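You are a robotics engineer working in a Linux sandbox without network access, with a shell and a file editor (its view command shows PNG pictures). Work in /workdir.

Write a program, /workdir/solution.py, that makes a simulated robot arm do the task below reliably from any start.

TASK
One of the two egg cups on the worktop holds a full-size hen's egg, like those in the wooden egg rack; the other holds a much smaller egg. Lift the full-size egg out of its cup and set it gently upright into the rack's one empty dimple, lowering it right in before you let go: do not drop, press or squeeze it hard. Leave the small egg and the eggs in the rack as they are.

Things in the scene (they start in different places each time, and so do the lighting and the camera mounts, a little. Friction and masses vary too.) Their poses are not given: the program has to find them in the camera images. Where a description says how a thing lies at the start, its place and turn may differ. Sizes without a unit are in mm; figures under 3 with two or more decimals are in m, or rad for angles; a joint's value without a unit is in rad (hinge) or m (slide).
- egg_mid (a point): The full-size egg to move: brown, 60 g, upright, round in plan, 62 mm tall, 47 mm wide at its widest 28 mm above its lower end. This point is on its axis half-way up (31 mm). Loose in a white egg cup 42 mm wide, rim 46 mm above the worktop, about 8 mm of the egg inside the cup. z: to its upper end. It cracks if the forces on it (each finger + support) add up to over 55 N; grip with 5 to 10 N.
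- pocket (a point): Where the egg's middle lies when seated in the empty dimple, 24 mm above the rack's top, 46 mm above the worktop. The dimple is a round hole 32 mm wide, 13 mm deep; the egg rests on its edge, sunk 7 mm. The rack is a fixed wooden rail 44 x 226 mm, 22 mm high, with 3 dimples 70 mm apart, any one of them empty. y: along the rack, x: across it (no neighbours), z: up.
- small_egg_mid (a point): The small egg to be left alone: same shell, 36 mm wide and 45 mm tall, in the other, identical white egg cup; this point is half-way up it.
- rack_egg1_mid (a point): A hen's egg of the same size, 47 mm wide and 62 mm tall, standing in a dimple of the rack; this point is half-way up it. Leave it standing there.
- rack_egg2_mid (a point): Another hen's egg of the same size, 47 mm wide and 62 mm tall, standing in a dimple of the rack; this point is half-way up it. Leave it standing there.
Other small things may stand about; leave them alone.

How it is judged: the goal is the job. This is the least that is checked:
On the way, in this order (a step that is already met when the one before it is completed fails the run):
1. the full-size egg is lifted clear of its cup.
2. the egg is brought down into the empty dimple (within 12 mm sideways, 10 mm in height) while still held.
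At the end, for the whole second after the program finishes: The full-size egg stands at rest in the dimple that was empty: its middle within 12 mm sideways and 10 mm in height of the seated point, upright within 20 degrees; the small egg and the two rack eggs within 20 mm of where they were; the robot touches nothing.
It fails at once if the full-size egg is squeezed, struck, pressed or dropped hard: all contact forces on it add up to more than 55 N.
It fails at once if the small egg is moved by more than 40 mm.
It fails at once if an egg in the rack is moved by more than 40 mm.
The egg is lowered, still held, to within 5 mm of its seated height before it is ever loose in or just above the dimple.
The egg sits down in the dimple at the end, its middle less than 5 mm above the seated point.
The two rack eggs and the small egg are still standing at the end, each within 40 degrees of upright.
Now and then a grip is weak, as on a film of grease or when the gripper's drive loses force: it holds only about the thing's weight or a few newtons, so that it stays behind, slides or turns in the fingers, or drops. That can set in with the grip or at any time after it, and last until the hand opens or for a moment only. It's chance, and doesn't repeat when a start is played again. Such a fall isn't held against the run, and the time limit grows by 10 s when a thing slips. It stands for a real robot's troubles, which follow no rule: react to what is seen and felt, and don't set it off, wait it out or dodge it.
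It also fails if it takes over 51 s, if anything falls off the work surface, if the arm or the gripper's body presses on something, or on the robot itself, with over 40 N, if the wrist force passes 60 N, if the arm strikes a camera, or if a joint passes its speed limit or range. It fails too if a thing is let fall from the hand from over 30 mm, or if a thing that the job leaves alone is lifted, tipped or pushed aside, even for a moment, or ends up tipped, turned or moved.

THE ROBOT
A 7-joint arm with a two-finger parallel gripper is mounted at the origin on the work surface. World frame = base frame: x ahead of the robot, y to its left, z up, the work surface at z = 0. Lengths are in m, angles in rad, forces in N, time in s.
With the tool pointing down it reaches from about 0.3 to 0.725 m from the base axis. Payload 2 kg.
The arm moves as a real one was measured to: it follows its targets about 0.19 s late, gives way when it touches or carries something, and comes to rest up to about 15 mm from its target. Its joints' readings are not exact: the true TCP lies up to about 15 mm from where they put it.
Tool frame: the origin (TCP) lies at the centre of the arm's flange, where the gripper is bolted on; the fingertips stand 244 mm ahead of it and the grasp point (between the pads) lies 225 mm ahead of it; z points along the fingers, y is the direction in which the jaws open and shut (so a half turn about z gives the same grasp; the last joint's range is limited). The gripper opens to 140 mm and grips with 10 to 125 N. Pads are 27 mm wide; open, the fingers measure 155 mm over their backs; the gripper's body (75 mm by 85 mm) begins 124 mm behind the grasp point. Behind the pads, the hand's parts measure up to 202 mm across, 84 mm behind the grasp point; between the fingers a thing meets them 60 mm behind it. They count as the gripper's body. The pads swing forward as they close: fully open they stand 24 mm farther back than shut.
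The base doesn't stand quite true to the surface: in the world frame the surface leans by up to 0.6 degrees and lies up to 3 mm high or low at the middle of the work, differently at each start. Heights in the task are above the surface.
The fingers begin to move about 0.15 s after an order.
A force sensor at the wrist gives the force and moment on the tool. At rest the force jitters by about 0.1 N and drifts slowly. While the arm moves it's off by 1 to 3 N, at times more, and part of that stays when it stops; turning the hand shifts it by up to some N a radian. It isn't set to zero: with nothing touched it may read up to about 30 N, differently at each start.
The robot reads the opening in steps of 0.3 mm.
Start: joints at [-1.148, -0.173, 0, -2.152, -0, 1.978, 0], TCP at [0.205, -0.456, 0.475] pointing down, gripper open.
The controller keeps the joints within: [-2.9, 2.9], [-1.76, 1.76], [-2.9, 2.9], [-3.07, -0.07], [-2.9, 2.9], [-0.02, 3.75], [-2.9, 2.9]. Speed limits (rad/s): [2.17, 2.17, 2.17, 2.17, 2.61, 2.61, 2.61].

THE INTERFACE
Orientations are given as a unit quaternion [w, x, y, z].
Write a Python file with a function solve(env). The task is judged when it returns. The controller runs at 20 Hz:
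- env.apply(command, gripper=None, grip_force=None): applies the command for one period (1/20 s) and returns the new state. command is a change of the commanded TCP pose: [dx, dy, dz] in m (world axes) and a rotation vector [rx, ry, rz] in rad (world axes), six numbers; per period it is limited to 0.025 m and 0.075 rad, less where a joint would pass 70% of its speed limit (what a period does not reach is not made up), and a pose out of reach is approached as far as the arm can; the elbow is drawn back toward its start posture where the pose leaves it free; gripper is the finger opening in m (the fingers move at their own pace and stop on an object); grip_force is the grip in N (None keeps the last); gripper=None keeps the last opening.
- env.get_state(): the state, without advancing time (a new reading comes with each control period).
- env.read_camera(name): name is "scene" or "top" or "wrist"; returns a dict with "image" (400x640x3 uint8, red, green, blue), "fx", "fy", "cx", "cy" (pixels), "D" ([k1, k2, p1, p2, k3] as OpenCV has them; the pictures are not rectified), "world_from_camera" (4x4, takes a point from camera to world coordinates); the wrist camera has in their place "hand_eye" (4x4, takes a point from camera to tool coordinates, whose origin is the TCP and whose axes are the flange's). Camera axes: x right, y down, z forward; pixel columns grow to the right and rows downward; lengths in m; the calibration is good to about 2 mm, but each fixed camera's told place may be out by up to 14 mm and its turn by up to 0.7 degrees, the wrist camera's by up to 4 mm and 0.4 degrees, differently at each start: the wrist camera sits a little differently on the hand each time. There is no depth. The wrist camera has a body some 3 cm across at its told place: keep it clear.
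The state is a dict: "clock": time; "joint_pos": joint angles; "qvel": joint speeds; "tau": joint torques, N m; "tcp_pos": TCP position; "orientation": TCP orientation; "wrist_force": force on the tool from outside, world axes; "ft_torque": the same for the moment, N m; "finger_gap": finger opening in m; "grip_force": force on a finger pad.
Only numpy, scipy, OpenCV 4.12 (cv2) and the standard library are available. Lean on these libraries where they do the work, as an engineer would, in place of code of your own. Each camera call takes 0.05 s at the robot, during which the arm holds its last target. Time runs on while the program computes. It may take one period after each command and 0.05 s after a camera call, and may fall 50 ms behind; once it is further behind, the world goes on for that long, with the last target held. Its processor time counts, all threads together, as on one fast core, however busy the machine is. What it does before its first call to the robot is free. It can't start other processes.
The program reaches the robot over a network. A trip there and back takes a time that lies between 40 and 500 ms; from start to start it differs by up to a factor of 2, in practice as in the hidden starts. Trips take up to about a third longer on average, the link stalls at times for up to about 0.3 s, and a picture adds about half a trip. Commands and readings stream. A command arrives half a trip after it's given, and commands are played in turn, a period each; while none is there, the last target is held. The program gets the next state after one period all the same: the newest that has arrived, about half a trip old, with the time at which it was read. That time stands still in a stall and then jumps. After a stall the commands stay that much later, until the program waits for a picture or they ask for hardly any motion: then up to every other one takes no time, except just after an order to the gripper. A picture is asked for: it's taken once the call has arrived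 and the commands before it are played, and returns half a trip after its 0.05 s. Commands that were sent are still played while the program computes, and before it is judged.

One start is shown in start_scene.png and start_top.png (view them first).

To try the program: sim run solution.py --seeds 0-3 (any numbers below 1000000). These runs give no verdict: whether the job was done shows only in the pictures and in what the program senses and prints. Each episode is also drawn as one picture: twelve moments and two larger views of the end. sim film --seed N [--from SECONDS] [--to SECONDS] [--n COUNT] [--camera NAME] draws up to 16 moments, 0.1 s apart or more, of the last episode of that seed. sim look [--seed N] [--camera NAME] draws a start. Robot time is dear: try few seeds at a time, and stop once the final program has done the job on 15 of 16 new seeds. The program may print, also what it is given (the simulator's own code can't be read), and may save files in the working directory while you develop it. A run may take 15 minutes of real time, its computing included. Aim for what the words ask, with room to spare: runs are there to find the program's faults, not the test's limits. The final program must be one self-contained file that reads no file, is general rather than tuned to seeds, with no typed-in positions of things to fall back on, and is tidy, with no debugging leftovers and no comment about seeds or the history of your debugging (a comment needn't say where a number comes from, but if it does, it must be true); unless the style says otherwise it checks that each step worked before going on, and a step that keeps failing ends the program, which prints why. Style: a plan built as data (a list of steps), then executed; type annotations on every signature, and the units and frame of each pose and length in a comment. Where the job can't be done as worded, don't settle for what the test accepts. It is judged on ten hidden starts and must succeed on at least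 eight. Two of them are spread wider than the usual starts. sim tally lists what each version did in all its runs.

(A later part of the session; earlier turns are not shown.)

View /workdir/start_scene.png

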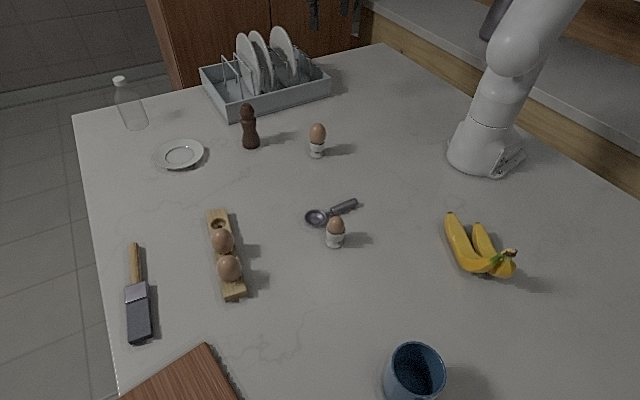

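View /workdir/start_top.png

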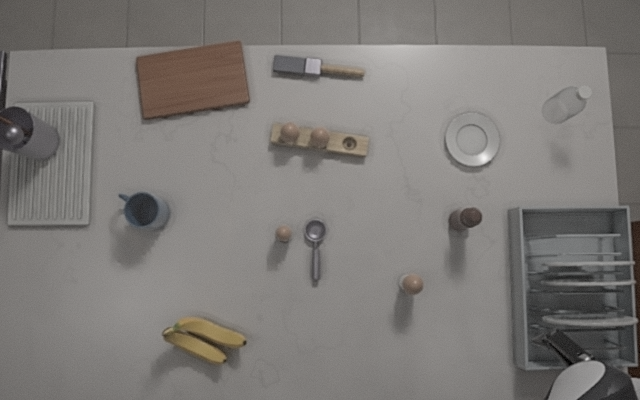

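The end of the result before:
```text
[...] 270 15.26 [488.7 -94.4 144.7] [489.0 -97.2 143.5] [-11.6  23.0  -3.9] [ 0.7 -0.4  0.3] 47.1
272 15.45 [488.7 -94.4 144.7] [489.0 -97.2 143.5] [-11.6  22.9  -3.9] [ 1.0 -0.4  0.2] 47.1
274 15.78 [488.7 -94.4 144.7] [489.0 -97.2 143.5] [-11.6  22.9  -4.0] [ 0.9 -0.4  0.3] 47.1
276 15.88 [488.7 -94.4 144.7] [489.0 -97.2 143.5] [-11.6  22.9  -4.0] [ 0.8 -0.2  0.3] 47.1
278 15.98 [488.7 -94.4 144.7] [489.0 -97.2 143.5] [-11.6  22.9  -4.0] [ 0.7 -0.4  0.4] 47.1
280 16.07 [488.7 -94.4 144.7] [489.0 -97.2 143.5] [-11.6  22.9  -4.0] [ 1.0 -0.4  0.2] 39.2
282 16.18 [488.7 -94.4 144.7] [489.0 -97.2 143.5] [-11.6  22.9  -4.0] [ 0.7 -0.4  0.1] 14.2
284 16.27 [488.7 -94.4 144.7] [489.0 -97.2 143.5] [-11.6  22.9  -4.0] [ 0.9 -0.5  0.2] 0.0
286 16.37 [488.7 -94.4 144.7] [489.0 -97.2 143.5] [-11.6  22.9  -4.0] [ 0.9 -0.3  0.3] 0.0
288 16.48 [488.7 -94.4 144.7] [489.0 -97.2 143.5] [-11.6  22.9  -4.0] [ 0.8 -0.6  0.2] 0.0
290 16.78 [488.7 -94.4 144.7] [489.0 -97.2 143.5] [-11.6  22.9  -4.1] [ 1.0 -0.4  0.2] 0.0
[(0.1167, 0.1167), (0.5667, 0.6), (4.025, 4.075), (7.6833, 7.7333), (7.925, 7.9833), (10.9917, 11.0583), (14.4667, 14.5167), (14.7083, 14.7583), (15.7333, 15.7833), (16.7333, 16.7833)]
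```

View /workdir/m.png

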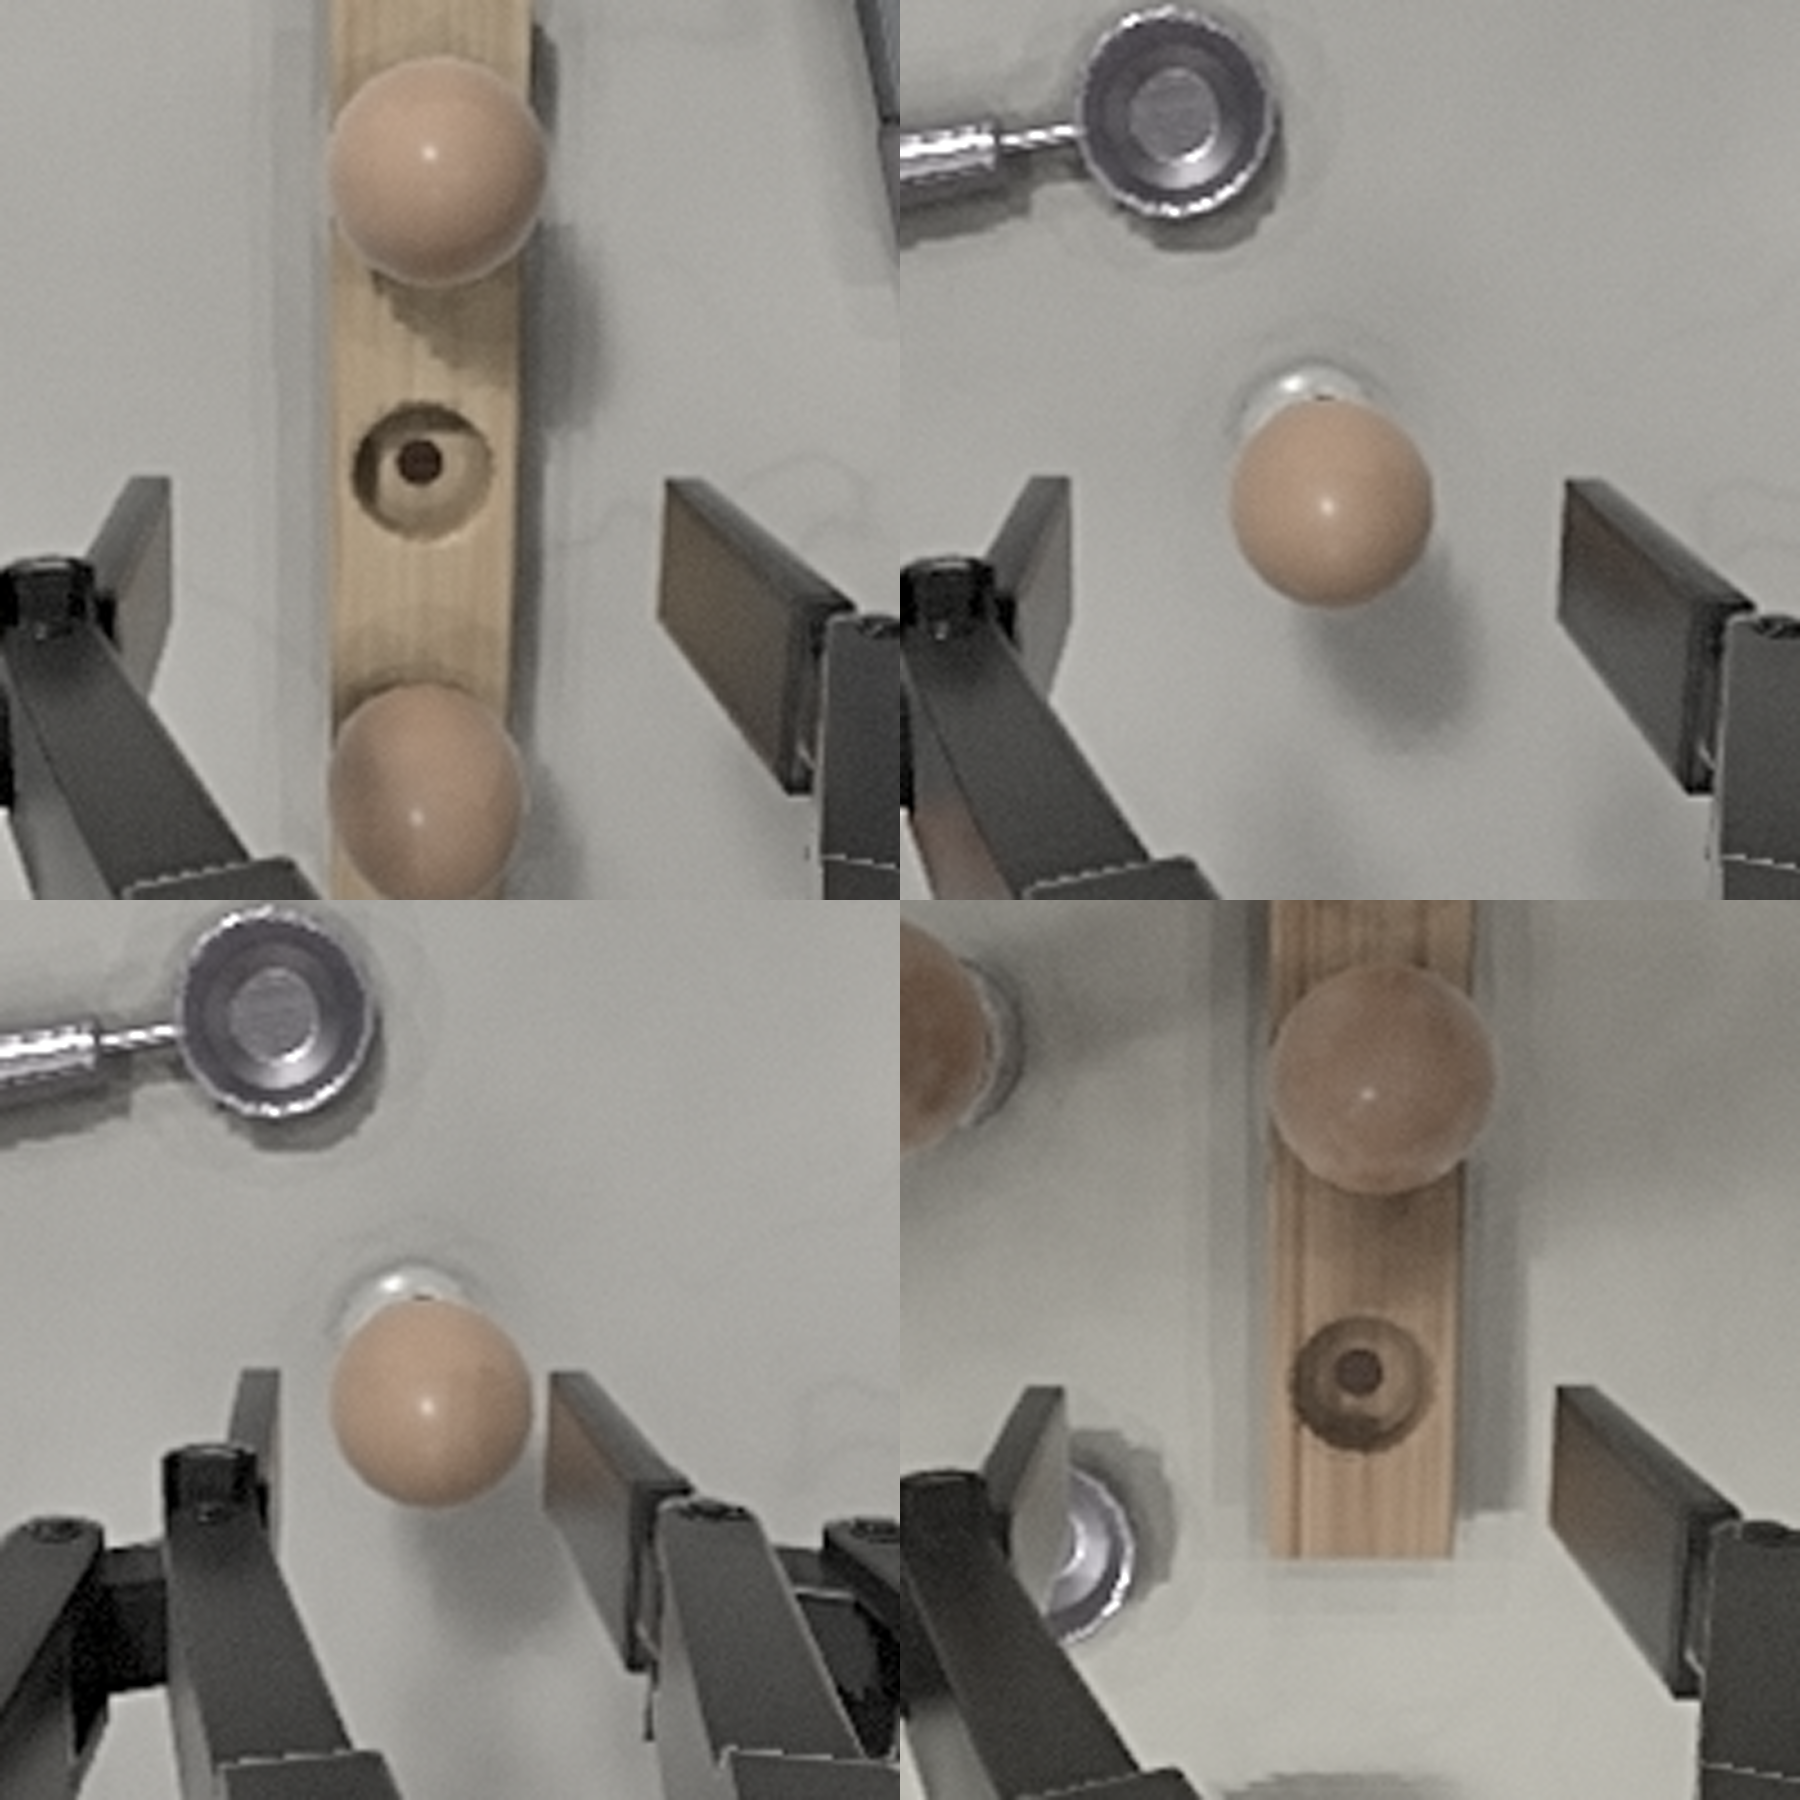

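```bash
cd /workdir; cat > p1.py <<'E'
"""Move the full-size egg from its cup into the empty dimple of the egg rack.

The top camera finds things roughly; the wrist camera measures them by fitting
their known outlines. PLAN, at the end of the file, lists the steps.

Units are m, rad, N and s; "px" marks pixels. Frames:
  world   the robot's base, z up, as the joint readings have it;
  tool    origin at the flange, z along the fingers, y the way the jaws move;
  camera  x right, y down, z forward.
An egg's "centre" is the point on its axis where it is widest.
"""
from __future__ import annotations

from collections.abc import Callable
from dataclasses import dataclass, field, replace
from typing import Any

import cv2
import numpy as np
from scipy.optimize import least_squares
from scipy.spatial.transform import Rotation, Slerp

Array = np.ndarray
Outline = tuple[Array, Array]  # points (m, world) and their outward normals (world)

UP = np.array([0.0, 0.0, 1.0])  # world

# The things: sizes in m, heights in m above the worktop.
EGG_RADIUS = 0.0235
EGG_BELOW, EGG_ABOVE = 0.028, 0.034  # from the centre to the blunt and pointed ends
CUP_EGG_HEIGHT = 0.066  # centre of the egg in its cup
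RACK_LENGTH, RACK_WIDTH, RACK_HEIGHT = 0.226, 0.044, 0.022
DIMPLE_RADIUS, DIMPLE_PITCH = 0.016, 0.070
SEAT_RISE = 0.021  # centre of a seated egg above the rack's top

# The hand: m, tool frame.
TIP_SHUT = 0.244  # z of the fingertips with the jaws shut
FINGER_LINK, LINK_INSET = 0.100, 0.005  # arc on which a pad swings back as it opens
PAD_WIDTH = 0.027
GRIP_POINT = np.array([0.0, 0.0, 0.229])  # where the egg's centre is to be held

WARM = 0.125  # log(red / blue) over the worktop's that marks eggshell and wood


class StepFailed(Exception):
    """A step did not do what it should; the message says why."""


# ------------------------------------------------------------------ geometry

@dataclass(frozen=True)
class Egg:
    centre: Array  # m; world, unless it is said to be in the tool frame
    axis: Array  # unit vector toward the pointed end, same frame


@dataclass(frozen=True)
class Rack:
    middle: Array  # middle of the top face: m, world
    yaw: float  # direction of the rail: rad about world z
    empty: int  # the empty dimple: -1, 0 or 1 along the rail

    def dimple(self, index: int) -> Array:
        """Middle of a dimple's rim: m, world."""
        return self.middle + index * DIMPLE_PITCH * heading(self.yaw)

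    def seat(self, index: int | None = None) -> Array:
        """Centre of an egg seated in a dimple, by default the empty one: m, world."""
        return self.dimple(self.empty if index is None else index) + SEAT_RISE * UP


@dataclass(frozen=True)
class View:
    image: Array  # RGB
    matrix: Array  # intrinsics: px
    distortion: Array
    origin: Array  # the camera's place: m, world
    turn: Rotation  # camera to world

    def project(self, points: Array) -> Array:
        """Pixels (px) of points (m, world)."""
        local = self.turn.apply(np.atleast_2d(points) - self.origin, inverse=True)
        zero = np.zeros(3)
        return cv2.projectPoints(local, zero, zero, self.matrix, self.distortion)[0][:, 0]

    def on_plane(self, pixels: Array, height: float) -> Array:
        """Points (m, world) at world z = height (m) that are seen at pixels (px)."""
        flat = cv2.undistortPoints(np.reshape(pixels, (-1, 1, 2)).astype(float),
                                   self.matrix, self.distortion)[:, 0]
        rays = self.turn.apply(np.c_[flat, np.ones(len(flat))])
        return self.origin + rays * (height - self.origin[2]) / rays[:, 2:]


def norm(vector: Array) -> float:
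    return float(np.linalg.norm(vector))


def unit(vectors: Array) -> Array:
    return vectors / np.linalg.norm(vectors, axis=-1, keepdims=True)


def heading(yaw: float | Array) -> Array:
    """Level unit vectors (world) at yaw (rad about world z)."""
    return np.stack([np.cos(yaw), np.sin(yaw), np.zeros_like(yaw)], axis=-1)


def egg_outline(egg: Egg, eye: Array) -> Outline:
    """Silhouette from eye (m, world) of an egg made of two half ellipsoids."""
    sight = unit(egg.centre - eye)
    across = unit(np.cross(sight, [1.0, 0.0, 0.0]))
    ring = heading(np.linspace(0, 2 * np.pi, 72, endpoint=False))[:, :2]
    outward = ring @ np.array([across, np.cross(sight, across)])
    lean = EGG_RADIUS / norm(egg.centre - eye)
    normals = outward * np.sqrt(1 - lean**2) - lean * sight
    along = (normals @ egg.axis)[:, None]
    half_length = np.where(along > 0, EGG_ABOVE, EGG_BELOW)
    stretched = EGG_RADIUS**2 * normals + (half_length**2 - EGG_RADIUS**2) * along * egg.axis
    support = np.sqrt(np.sum(stretched * normals, axis=1, keepdims=True))
    return egg.centre + stretched / support, normals


def straight_edge(middle: Array, half: Array, normal: Array, count: int) -> Outline:
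    """Edge from middle - half to middle + half (m, world)."""
    return middle + np.linspace(-1, 1, count)[:, None] * half, np.tile(normal, (count, 1))


def join(parts: list[Outline]) -> Outline:
    return np.vstack([part[0] for part in parts]), np.vstack([part[1] for part in parts])


def rack_outline(rack: Rack, eye: Array) -> Outline:
    """The rail's top edges, the empty dimple's rim and the two eggs, from eye (m, world)."""
    along, across = heading(rack.yaw), heading(rack.yaw + np.pi / 2)
    ring = heading(np.linspace(0, 2 * np.pi, 72, endpoint=False))
    parts = [(rack.dimple(rack.empty) + DIMPLE_RADIUS * ring, ring)]
    for side in (-1, 1):
        parts.append(straight_edge(rack.middle + side * RACK_WIDTH / 2 * across,
                                   0.48 * RACK_LENGTH * along, side * across, 60))
        parts.append(straight_edge(rack.middle + side * RACK_LENGTH / 2 * along,
                                   0.40 * RACK_WIDTH * across, side * along, 20))
    parts += [egg_outline(Egg(rack.seat(i), UP), eye) for i in (-1, 0, 1) if i != rack.empty]
    return join(parts)


def fingertip_outline(gap: float) -> Outline:
    """The fingertips' inner and camera-side edges (m, tool frame) at an opening (m)."""
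    depth = TIP_SHUT - FINGER_LINK + np.sqrt(FINGER_LINK**2 - (gap / 2 - LINK_INSET)**2)
    x, y, z = np.eye(3)
    parts = []
    for side in (-1, 1):
        inner = side * gap / 2 * y + depth * z
        parts.append(straight_edge(inner, 0.4 * PAD_WIDTH * x, -side * y, 12))
        parts.append(straight_edge(inner - PAD_WIDTH / 2 * x + side * 0.003 * y, 0.0015 * y, -x, 6))
    return join(parts)


def behind_egg(points: Array, centre: Array, eye: Array) -> Array:
    """Which points an egg at centre hides from eye, with a margin (all m, world)."""
    rays = unit(points - eye)
    miss = np.linalg.norm(np.cross(rays, centre - eye), axis=1)
    return (miss < EGG_BELOW) & (np.linalg.norm(points - centre, axis=1) > EGG_BELOW)


# -------------------------------------------------------------------- vision

def warmth(image: Array) -> Array:
    """log(red / blue) relative to the worktop's; shadows hardly change it."""
    logs = cv2.log(cv2.GaussianBlur(image.astype(np.float32), (0, 0), 0.8) + 4)
    ratio = logs[..., 0] - logs[..., 2]
    return ratio - np.median(ratio[::4, ::4])


def sample(image: Array, pixels: Array) -> Array:
    """The image's values at a rows x columns x 2 array of pixels (px)."""
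    return cv2.remap(image.astype(np.float32, copy=False), pixels.astype(np.float32), None,
                     cv2.INTER_LINEAR, borderMode=cv2.BORDER_REPLICATE)


def edge_colours(image: Array) -> Array:
    """Log brightness and two colour ratios, weighted so that shadows count for little."""
    logs = cv2.log(cv2.GaussianBlur(image.astype(np.float32), (0, 0), 0.6) + 60)
    return cv2.transform(logs, np.array([[0.33, 0.34, 0.33], [3.0, 0.0, -3.0], [4.0, -4.0, 0.0]]))


def find_edges(view: View, colours: Array, outline: Outline, reach: float) -> tuple[Array, Array, Array]:
    """The strongest edge within reach (px) of each outline point, across the outline.

    Returns the edges' pixels (px), the directions searched, and which edges are clear.
    """
    points, normals = outline
    pixels = view.project(points)
    directions = unit(view.project(points + 1e-4 * normals) - pixels)
    steps = np.arange(-reach, reach + 0.1, 0.2)
    lines = pixels[:, None] + steps[:, None] * directions[:, None]
    half = 0.7 * directions[:, None]
    contrast = np.linalg.norm(sample(colours, lines + half) - sample(colours, lines - half), axis=2)
    best = contrast.argmax(axis=1)
    inside = np.all((pixels > reach) & (pixels < np.array(colours.shape[1::-1]) - reach), axis=1)
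    clear = inside & (contrast.max(axis=1) > 0.03) & (best > 0) & (best < len(steps) - 1)
    return pixels + steps[best, None] * directions, directions, clear


def fit_outline(view: View, model: Callable[[Array], Outline], spread: Array,
                visible: Array | bool = True, reach: float = 6.0) -> tuple[Array, float]:
    """Fit a model's outline to the edges within reach (px) of it.

    The model's parameters start at zero and are expected within about spread (their own
    units). Returns them and the match, from 0 to 1, of the visible outline points.
    """
    colours = edge_colours(view.image)
    scaled = np.zeros(len(spread))
    for radius in (reach, reach / 2 + 0.5, 2.0):
        edges, directions, clear = find_edges(view, colours, model(scaled * spread), radius)
        used = clear & visible

        def residuals(guess: Array) -> Array:
            miss = np.sum((view.project(model(guess * spread)[0]) - edges) * directions, axis=1)
            return np.r_[guess, miss[used]]

        result = least_squares(residuals, scaled, loss="cauchy", f_scale=radius / 4, max_nfev=8)
        scaled = result.x
    closeness = np.exp(-result.fun[len(spread):] ** 2)
    return scaled * spread, closeness.sum() / max(np.broadcast_to(visible, used.shape).sum(), 1)


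def find_rack(view: View, around: Array, span: float, cell: float, yaws: Array) -> Rack:
    """Find the rack roughly, within span (m) of around (m, world), on a grid of cells (m).

    yaws (rad about world z) are the directions of the rail to try.
    """
    ticks = np.arange(-span, span, cell)
    grid = np.stack(np.meshgrid(around[0] + ticks, around[1] + ticks, [RACK_HEIGHT]), -1)[:, :, 0]
    pixels = view.project(grid.reshape(-1, 3)).reshape(len(ticks), -1, 2)
    warm = sample(warmth(view.image), pixels)
    wood = ((warm > WARM) & (warm < 6 * WARM)).astype(np.float32)
    half = int(0.6 * RACK_LENGTH / cell)
    dy, dx = np.mgrid[-half:half + 1, -half:half + 1] * cell
    matches = []
    for yaw in yaws:
        outside = np.maximum(abs(dx * np.cos(yaw) + dy * np.sin(yaw)) - RACK_LENGTH / 2,
                             abs(dy * np.cos(yaw) - dx * np.sin(yaw)) - RACK_WIDTH / 2)
        rail, border = outside < 0, (outside >= 0) & (outside < 0.016)
        score = cv2.filter2D(wood, -1, rail / rail.sum() - border / border.sum(),
                             borderType=cv2.BORDER_CONSTANT)
        _, peak, _, (column, row) = cv2.minMaxLoc(score)
        matches.append((peak, Rack(grid[row, column], float(yaw), 0)))
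    peak, rack = max(matches, key=lambda match: match[0])
    if peak < 0.5:
        raise StepFailed("the egg rack is not in view")

    # The empty dimple has a dark spot at its bottom.
    grey = sample(view.image.mean(axis=2), pixels) + 1
    spots = cv2.GaussianBlur(grey, (0, 0), 0.003 / cell) / cv2.GaussianBlur(grey, (0, 0), 0.014 / cell)
    darkest = [spots[np.linalg.norm(grid - rack.dimple(i), axis=2) < 0.011].min(initial=1.0)
               for i in (-1, 0, 1)]
    return replace(rack, empty=int(np.argmin(darkest)) - 1)


def fit_rack(view: View, rack: Rack, spread: Array, hidden: Callable[[Array], Array]) -> tuple[Rack, float]:
    """Refine the rack's pose; spread is for x, y, z (m, world) and yaw (rad).

    hidden tells which points (m, world) the hand covers. Also returns the match.
    """
    def moved(change: Array) -> Rack:
        return Rack(rack.middle + change[:3], rack.yaw + change[3], rack.empty)

    points = rack_outline(rack, view.origin)[0]
    covered = hidden(points)
    for index in {-1, 0, 1} - {rack.empty}:
        covered |= behind_egg(points, rack.seat(index), view.origin)
    change, match = fit_outline(view, lambda c: rack_outline(moved(c), view.origin), spread, ~covered)
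    return moved(change), match


def fit_egg(view: View, egg: Egg, tilt: float = 1e-3) -> tuple[Egg, float]:
    """Refine an egg's pose (world); its axis may be out by about tilt (rad). Also returns the match."""
    def moved(change: Array) -> Egg:
        return Egg(egg.centre + change[:3], unit(egg.axis + change[3:]))

    spread = np.array([0.03, 0.03, 0.03, tilt, tilt, tilt])
    change, match = fit_outline(view, lambda c: egg_outline(moved(c), view.origin), spread)
    return moved(change), match
E
cat > t4.py <<'E'
from p1 import *; import pickle,time
cv2.setNumThreads(1)
np.set_printoptions(precision=1,suppress=True,linewidth=200,floatmode='fixed')
o=[]
def draw(v,ols):
    im=cv2.resize(v.image[...,::-1],None,fx=3,fy=3,interpolation=cv2.INTER_CUBIC)
    for ol in ols:
        for p in v.project(ol[0]): cv2.circle(im,tuple(np.round((p+.5)*3-.5).astype(int).tolist()),1,(0,255,0),-1)
    return im
for k in (69059,30176):
    log,sh=pickle.load(open(f'data/q{k}.pkl','rb'))
    def V(s,T): return View(s['image'],np.array([[s['fx'],0,s['cx']],[0,s['fy'],s['cy']],[0,0,1]]),s['D'],T[:3,3].copy(),Rotation.from_matrix(T[:3,:3]))
    t=time.time(); r0=find_rack(V(sh[0],sh[0]['world_from_camera']),np.array([.5,0]),.5,.004,np.radians(np.arange(-180,0,4.)))
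    print(r0.middle*1e3,r0.yaw,r0.empty,time.time()-t)
    for i in (2,3,5,6,8):
        s=sh[i]; v=V(s,s['hand_eye']); P,N=fingertip_outline(s['state']['finger_gap'])
        c,m=fit_outline(v,lambda c:(P-c,N),np.full(3,.004),reach=8); print('tips',i,c*1e3,m)
        if i==2: cal=c; o.append(draw(v,[(P-c,N)])[300:900,700:1300])
    def W(i):
        s=sh[i]; v=V(s,s['hand_eye']); R=Rotation.from_quat(s['state']['orientation'],scalar_first=True)
        return replace(v,origin=s['state']['tcp_pos']+R.apply(v.origin+cal),turn=R*v.turn)
    for i in (2,3,5,6)[:4 if k==69059 else 2]:
        v=W(i); t=time.time(); r=find_rack(v,r0.middle,.18,.002,r0.yaw+np.radians(np.arange(-6,6.1,1.5)));t1=time.time()
        r2,m=fit_rack(v,r,np.array([.01,.01,.01,.05]),lambda p:np.zeros(len(p),bool))
        print('rack',i,r.seat()*1e3,r.empty,r2.seat()*1e3,r2.yaw,m,t1-t,time.time()-t1)
        if i==3:o.append(draw(v,[rack_outline(r2,v.origin)])[200:800,700:1300])
    for i in (2,3,5,6,8)[:5 if k==69059 else 2]:
        v=W(i); g=np.array([.488,-.097,.066]) if k==69059 else np.array([.45,.1,.066])
        n,l,st,ce=cv2.connectedComponentsWithStats((warmth(v.image)>.2).astype(np.uint8)); ce=ce[st[:,4]>400]
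        c=ce[np.linalg.norm(ce-v.project(g),axis=1).argmin()];t=time.time()
        e,m=fit_egg(v,Egg(v.on_plane(c,.066)[0],UP)); t=time.time()-t
        e2,m2=fit_egg(v,e,.5); e3,m3=fit_egg(v,Egg(e.centre+.006*UP,-UP),.5)
        print('egg',i,e.centre*1e3,m,t,e2.centre*1e3,e2.axis*57,m2,m3)
        if i==3:
            x,y=(c*3).astype(int); o.append(cv2.resize(draw(v,[egg_outline(e,v.origin)])[y-150:y+150,x-150:x+150],None,fx=2,fy=2))
cv2.imwrite('m.png',np.vstack([np.hstack(o[:3]),np.hstack(o[3:])]))
E
OMP_NUM_THREADS=1 python3 t4.py
```

View /workdir/m.png

```text
[688.0 -40.0  22.0] -1.6755160819145565 0 0.11252212524414062
tips 2 [3.5 0.8 3.2] 0.9346615692046194
tips 3 [3.5 0.8 3.2] 0.9292254219261046
tips 5 [3.3 0.8 3.2] 0.8886639846627549
tips 6 [3.4 0.8 3.1] 0.9099244857377613
tips 8 [4.0 0.5 5.0] 0.8733390170352482
rack 2 [704.0 -50.0  43.0] 0 [702.6 -49.4  43.3] -1.6673475317705804 0.6608102428735718 0.03198862075805664 0.037036895751953125
rack 3 [702.0 -48.0  43.0] 0 [701.3 -47.7  42.6] -1.662128710600204 0.6819622882310624 0.02920699119567871 0.04447340965270996
rack 5 [692.0 -50.0  43.0] 0 [690.3 -50.1  44.4] -1.658511331552319 0.44191593306352567 0.02971363067626953 0.04168057441711426
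rack 6 [690.0 -48.0  43.0] 0 [688.2 -47.8  43.4] -1.6596806891051703 0.40012365144586637 0.028392791748046875 0.04061174392700195
egg 2 [ 491.1 -110.6   50.6] 0.7604859063605802 0.02319049835205078 [ 492.2 -110.5   48.1] [-14.0  -5.1  55.0] 0.7622580160189094 0.8298371760497774
egg 3 [ 492.1 -108.3   56.4] 0.7081436659738496 0.023179054260253906 [ 490.0 -110.1   51.6] [-11.6  -5.3  55.5] 0.7895031395076142 0.7683530705133098
egg 5 [ 497.7 -112.9   44.4] 0.9075750294465279 0.018918514251708984 [ 498.0 -113.0   43.9] [-6.1 -0.4 56.7] 0.9258803846884567 0.9155917930516261
egg 6 [ 497.5 -110.5   50.2] 0.8864635461783341 0.017731428146362305 [ 497.6 -110.5   50.2] [-3.9 -0.3 56.9] 0.9060366177554973 0.9214917761193056
egg 8 [ 497.4 -110.4   50.3] 0.922661992548726 0.01909947395324707 [ 497.6 -110.6   49.3] [-3.1 -1.7 56.9] 0.9289530775108604 0.9410691582985015
[556.0  76.0  22.0] -1.7453292519943295 1 0.10480570793151855
tips 2 [1.3 0.2 0.4] 0.9011444705758608
tips 3 [1.4 0.0 0.8] 0.891257161163373
tips 5 [ 1.5 -0.2  1.4] 0.9811835739563475
tips 6 [ 1.4 -0.2  1.3] 0.8447566609732325
tips 8 [ 1.2 -0.3  1.8] 0.9533052831914703
rack 2 [561.8  -6.9  43.0] 1 [562.2  -6.8  46.3] -1.7344785082938055 0.616687421243988 0.029770612716674805 0.04393911361694336
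rack 3 [561.8  -4.9  43.0] 1 [561.9  -4.6  46.4] -1.7344245782024446 0.5841527216944161 0.027489423751831055 0.04987764358520508
egg 2 [472.7  89.8  44.3] 0.9047104603171542 0.018529653549194336 [472.7  89.9  44.0] [-1.6 -2.6 56.9] 0.9229457552193343 0.9060939325133973
egg 3 [472.8  91.3  56.1] 0.7801899547356139 0.01987624168395996 [472.2  91.5  51.9] [-6.9  1.6 56.6] 0.8128558807155168 0.7861858259353618
```

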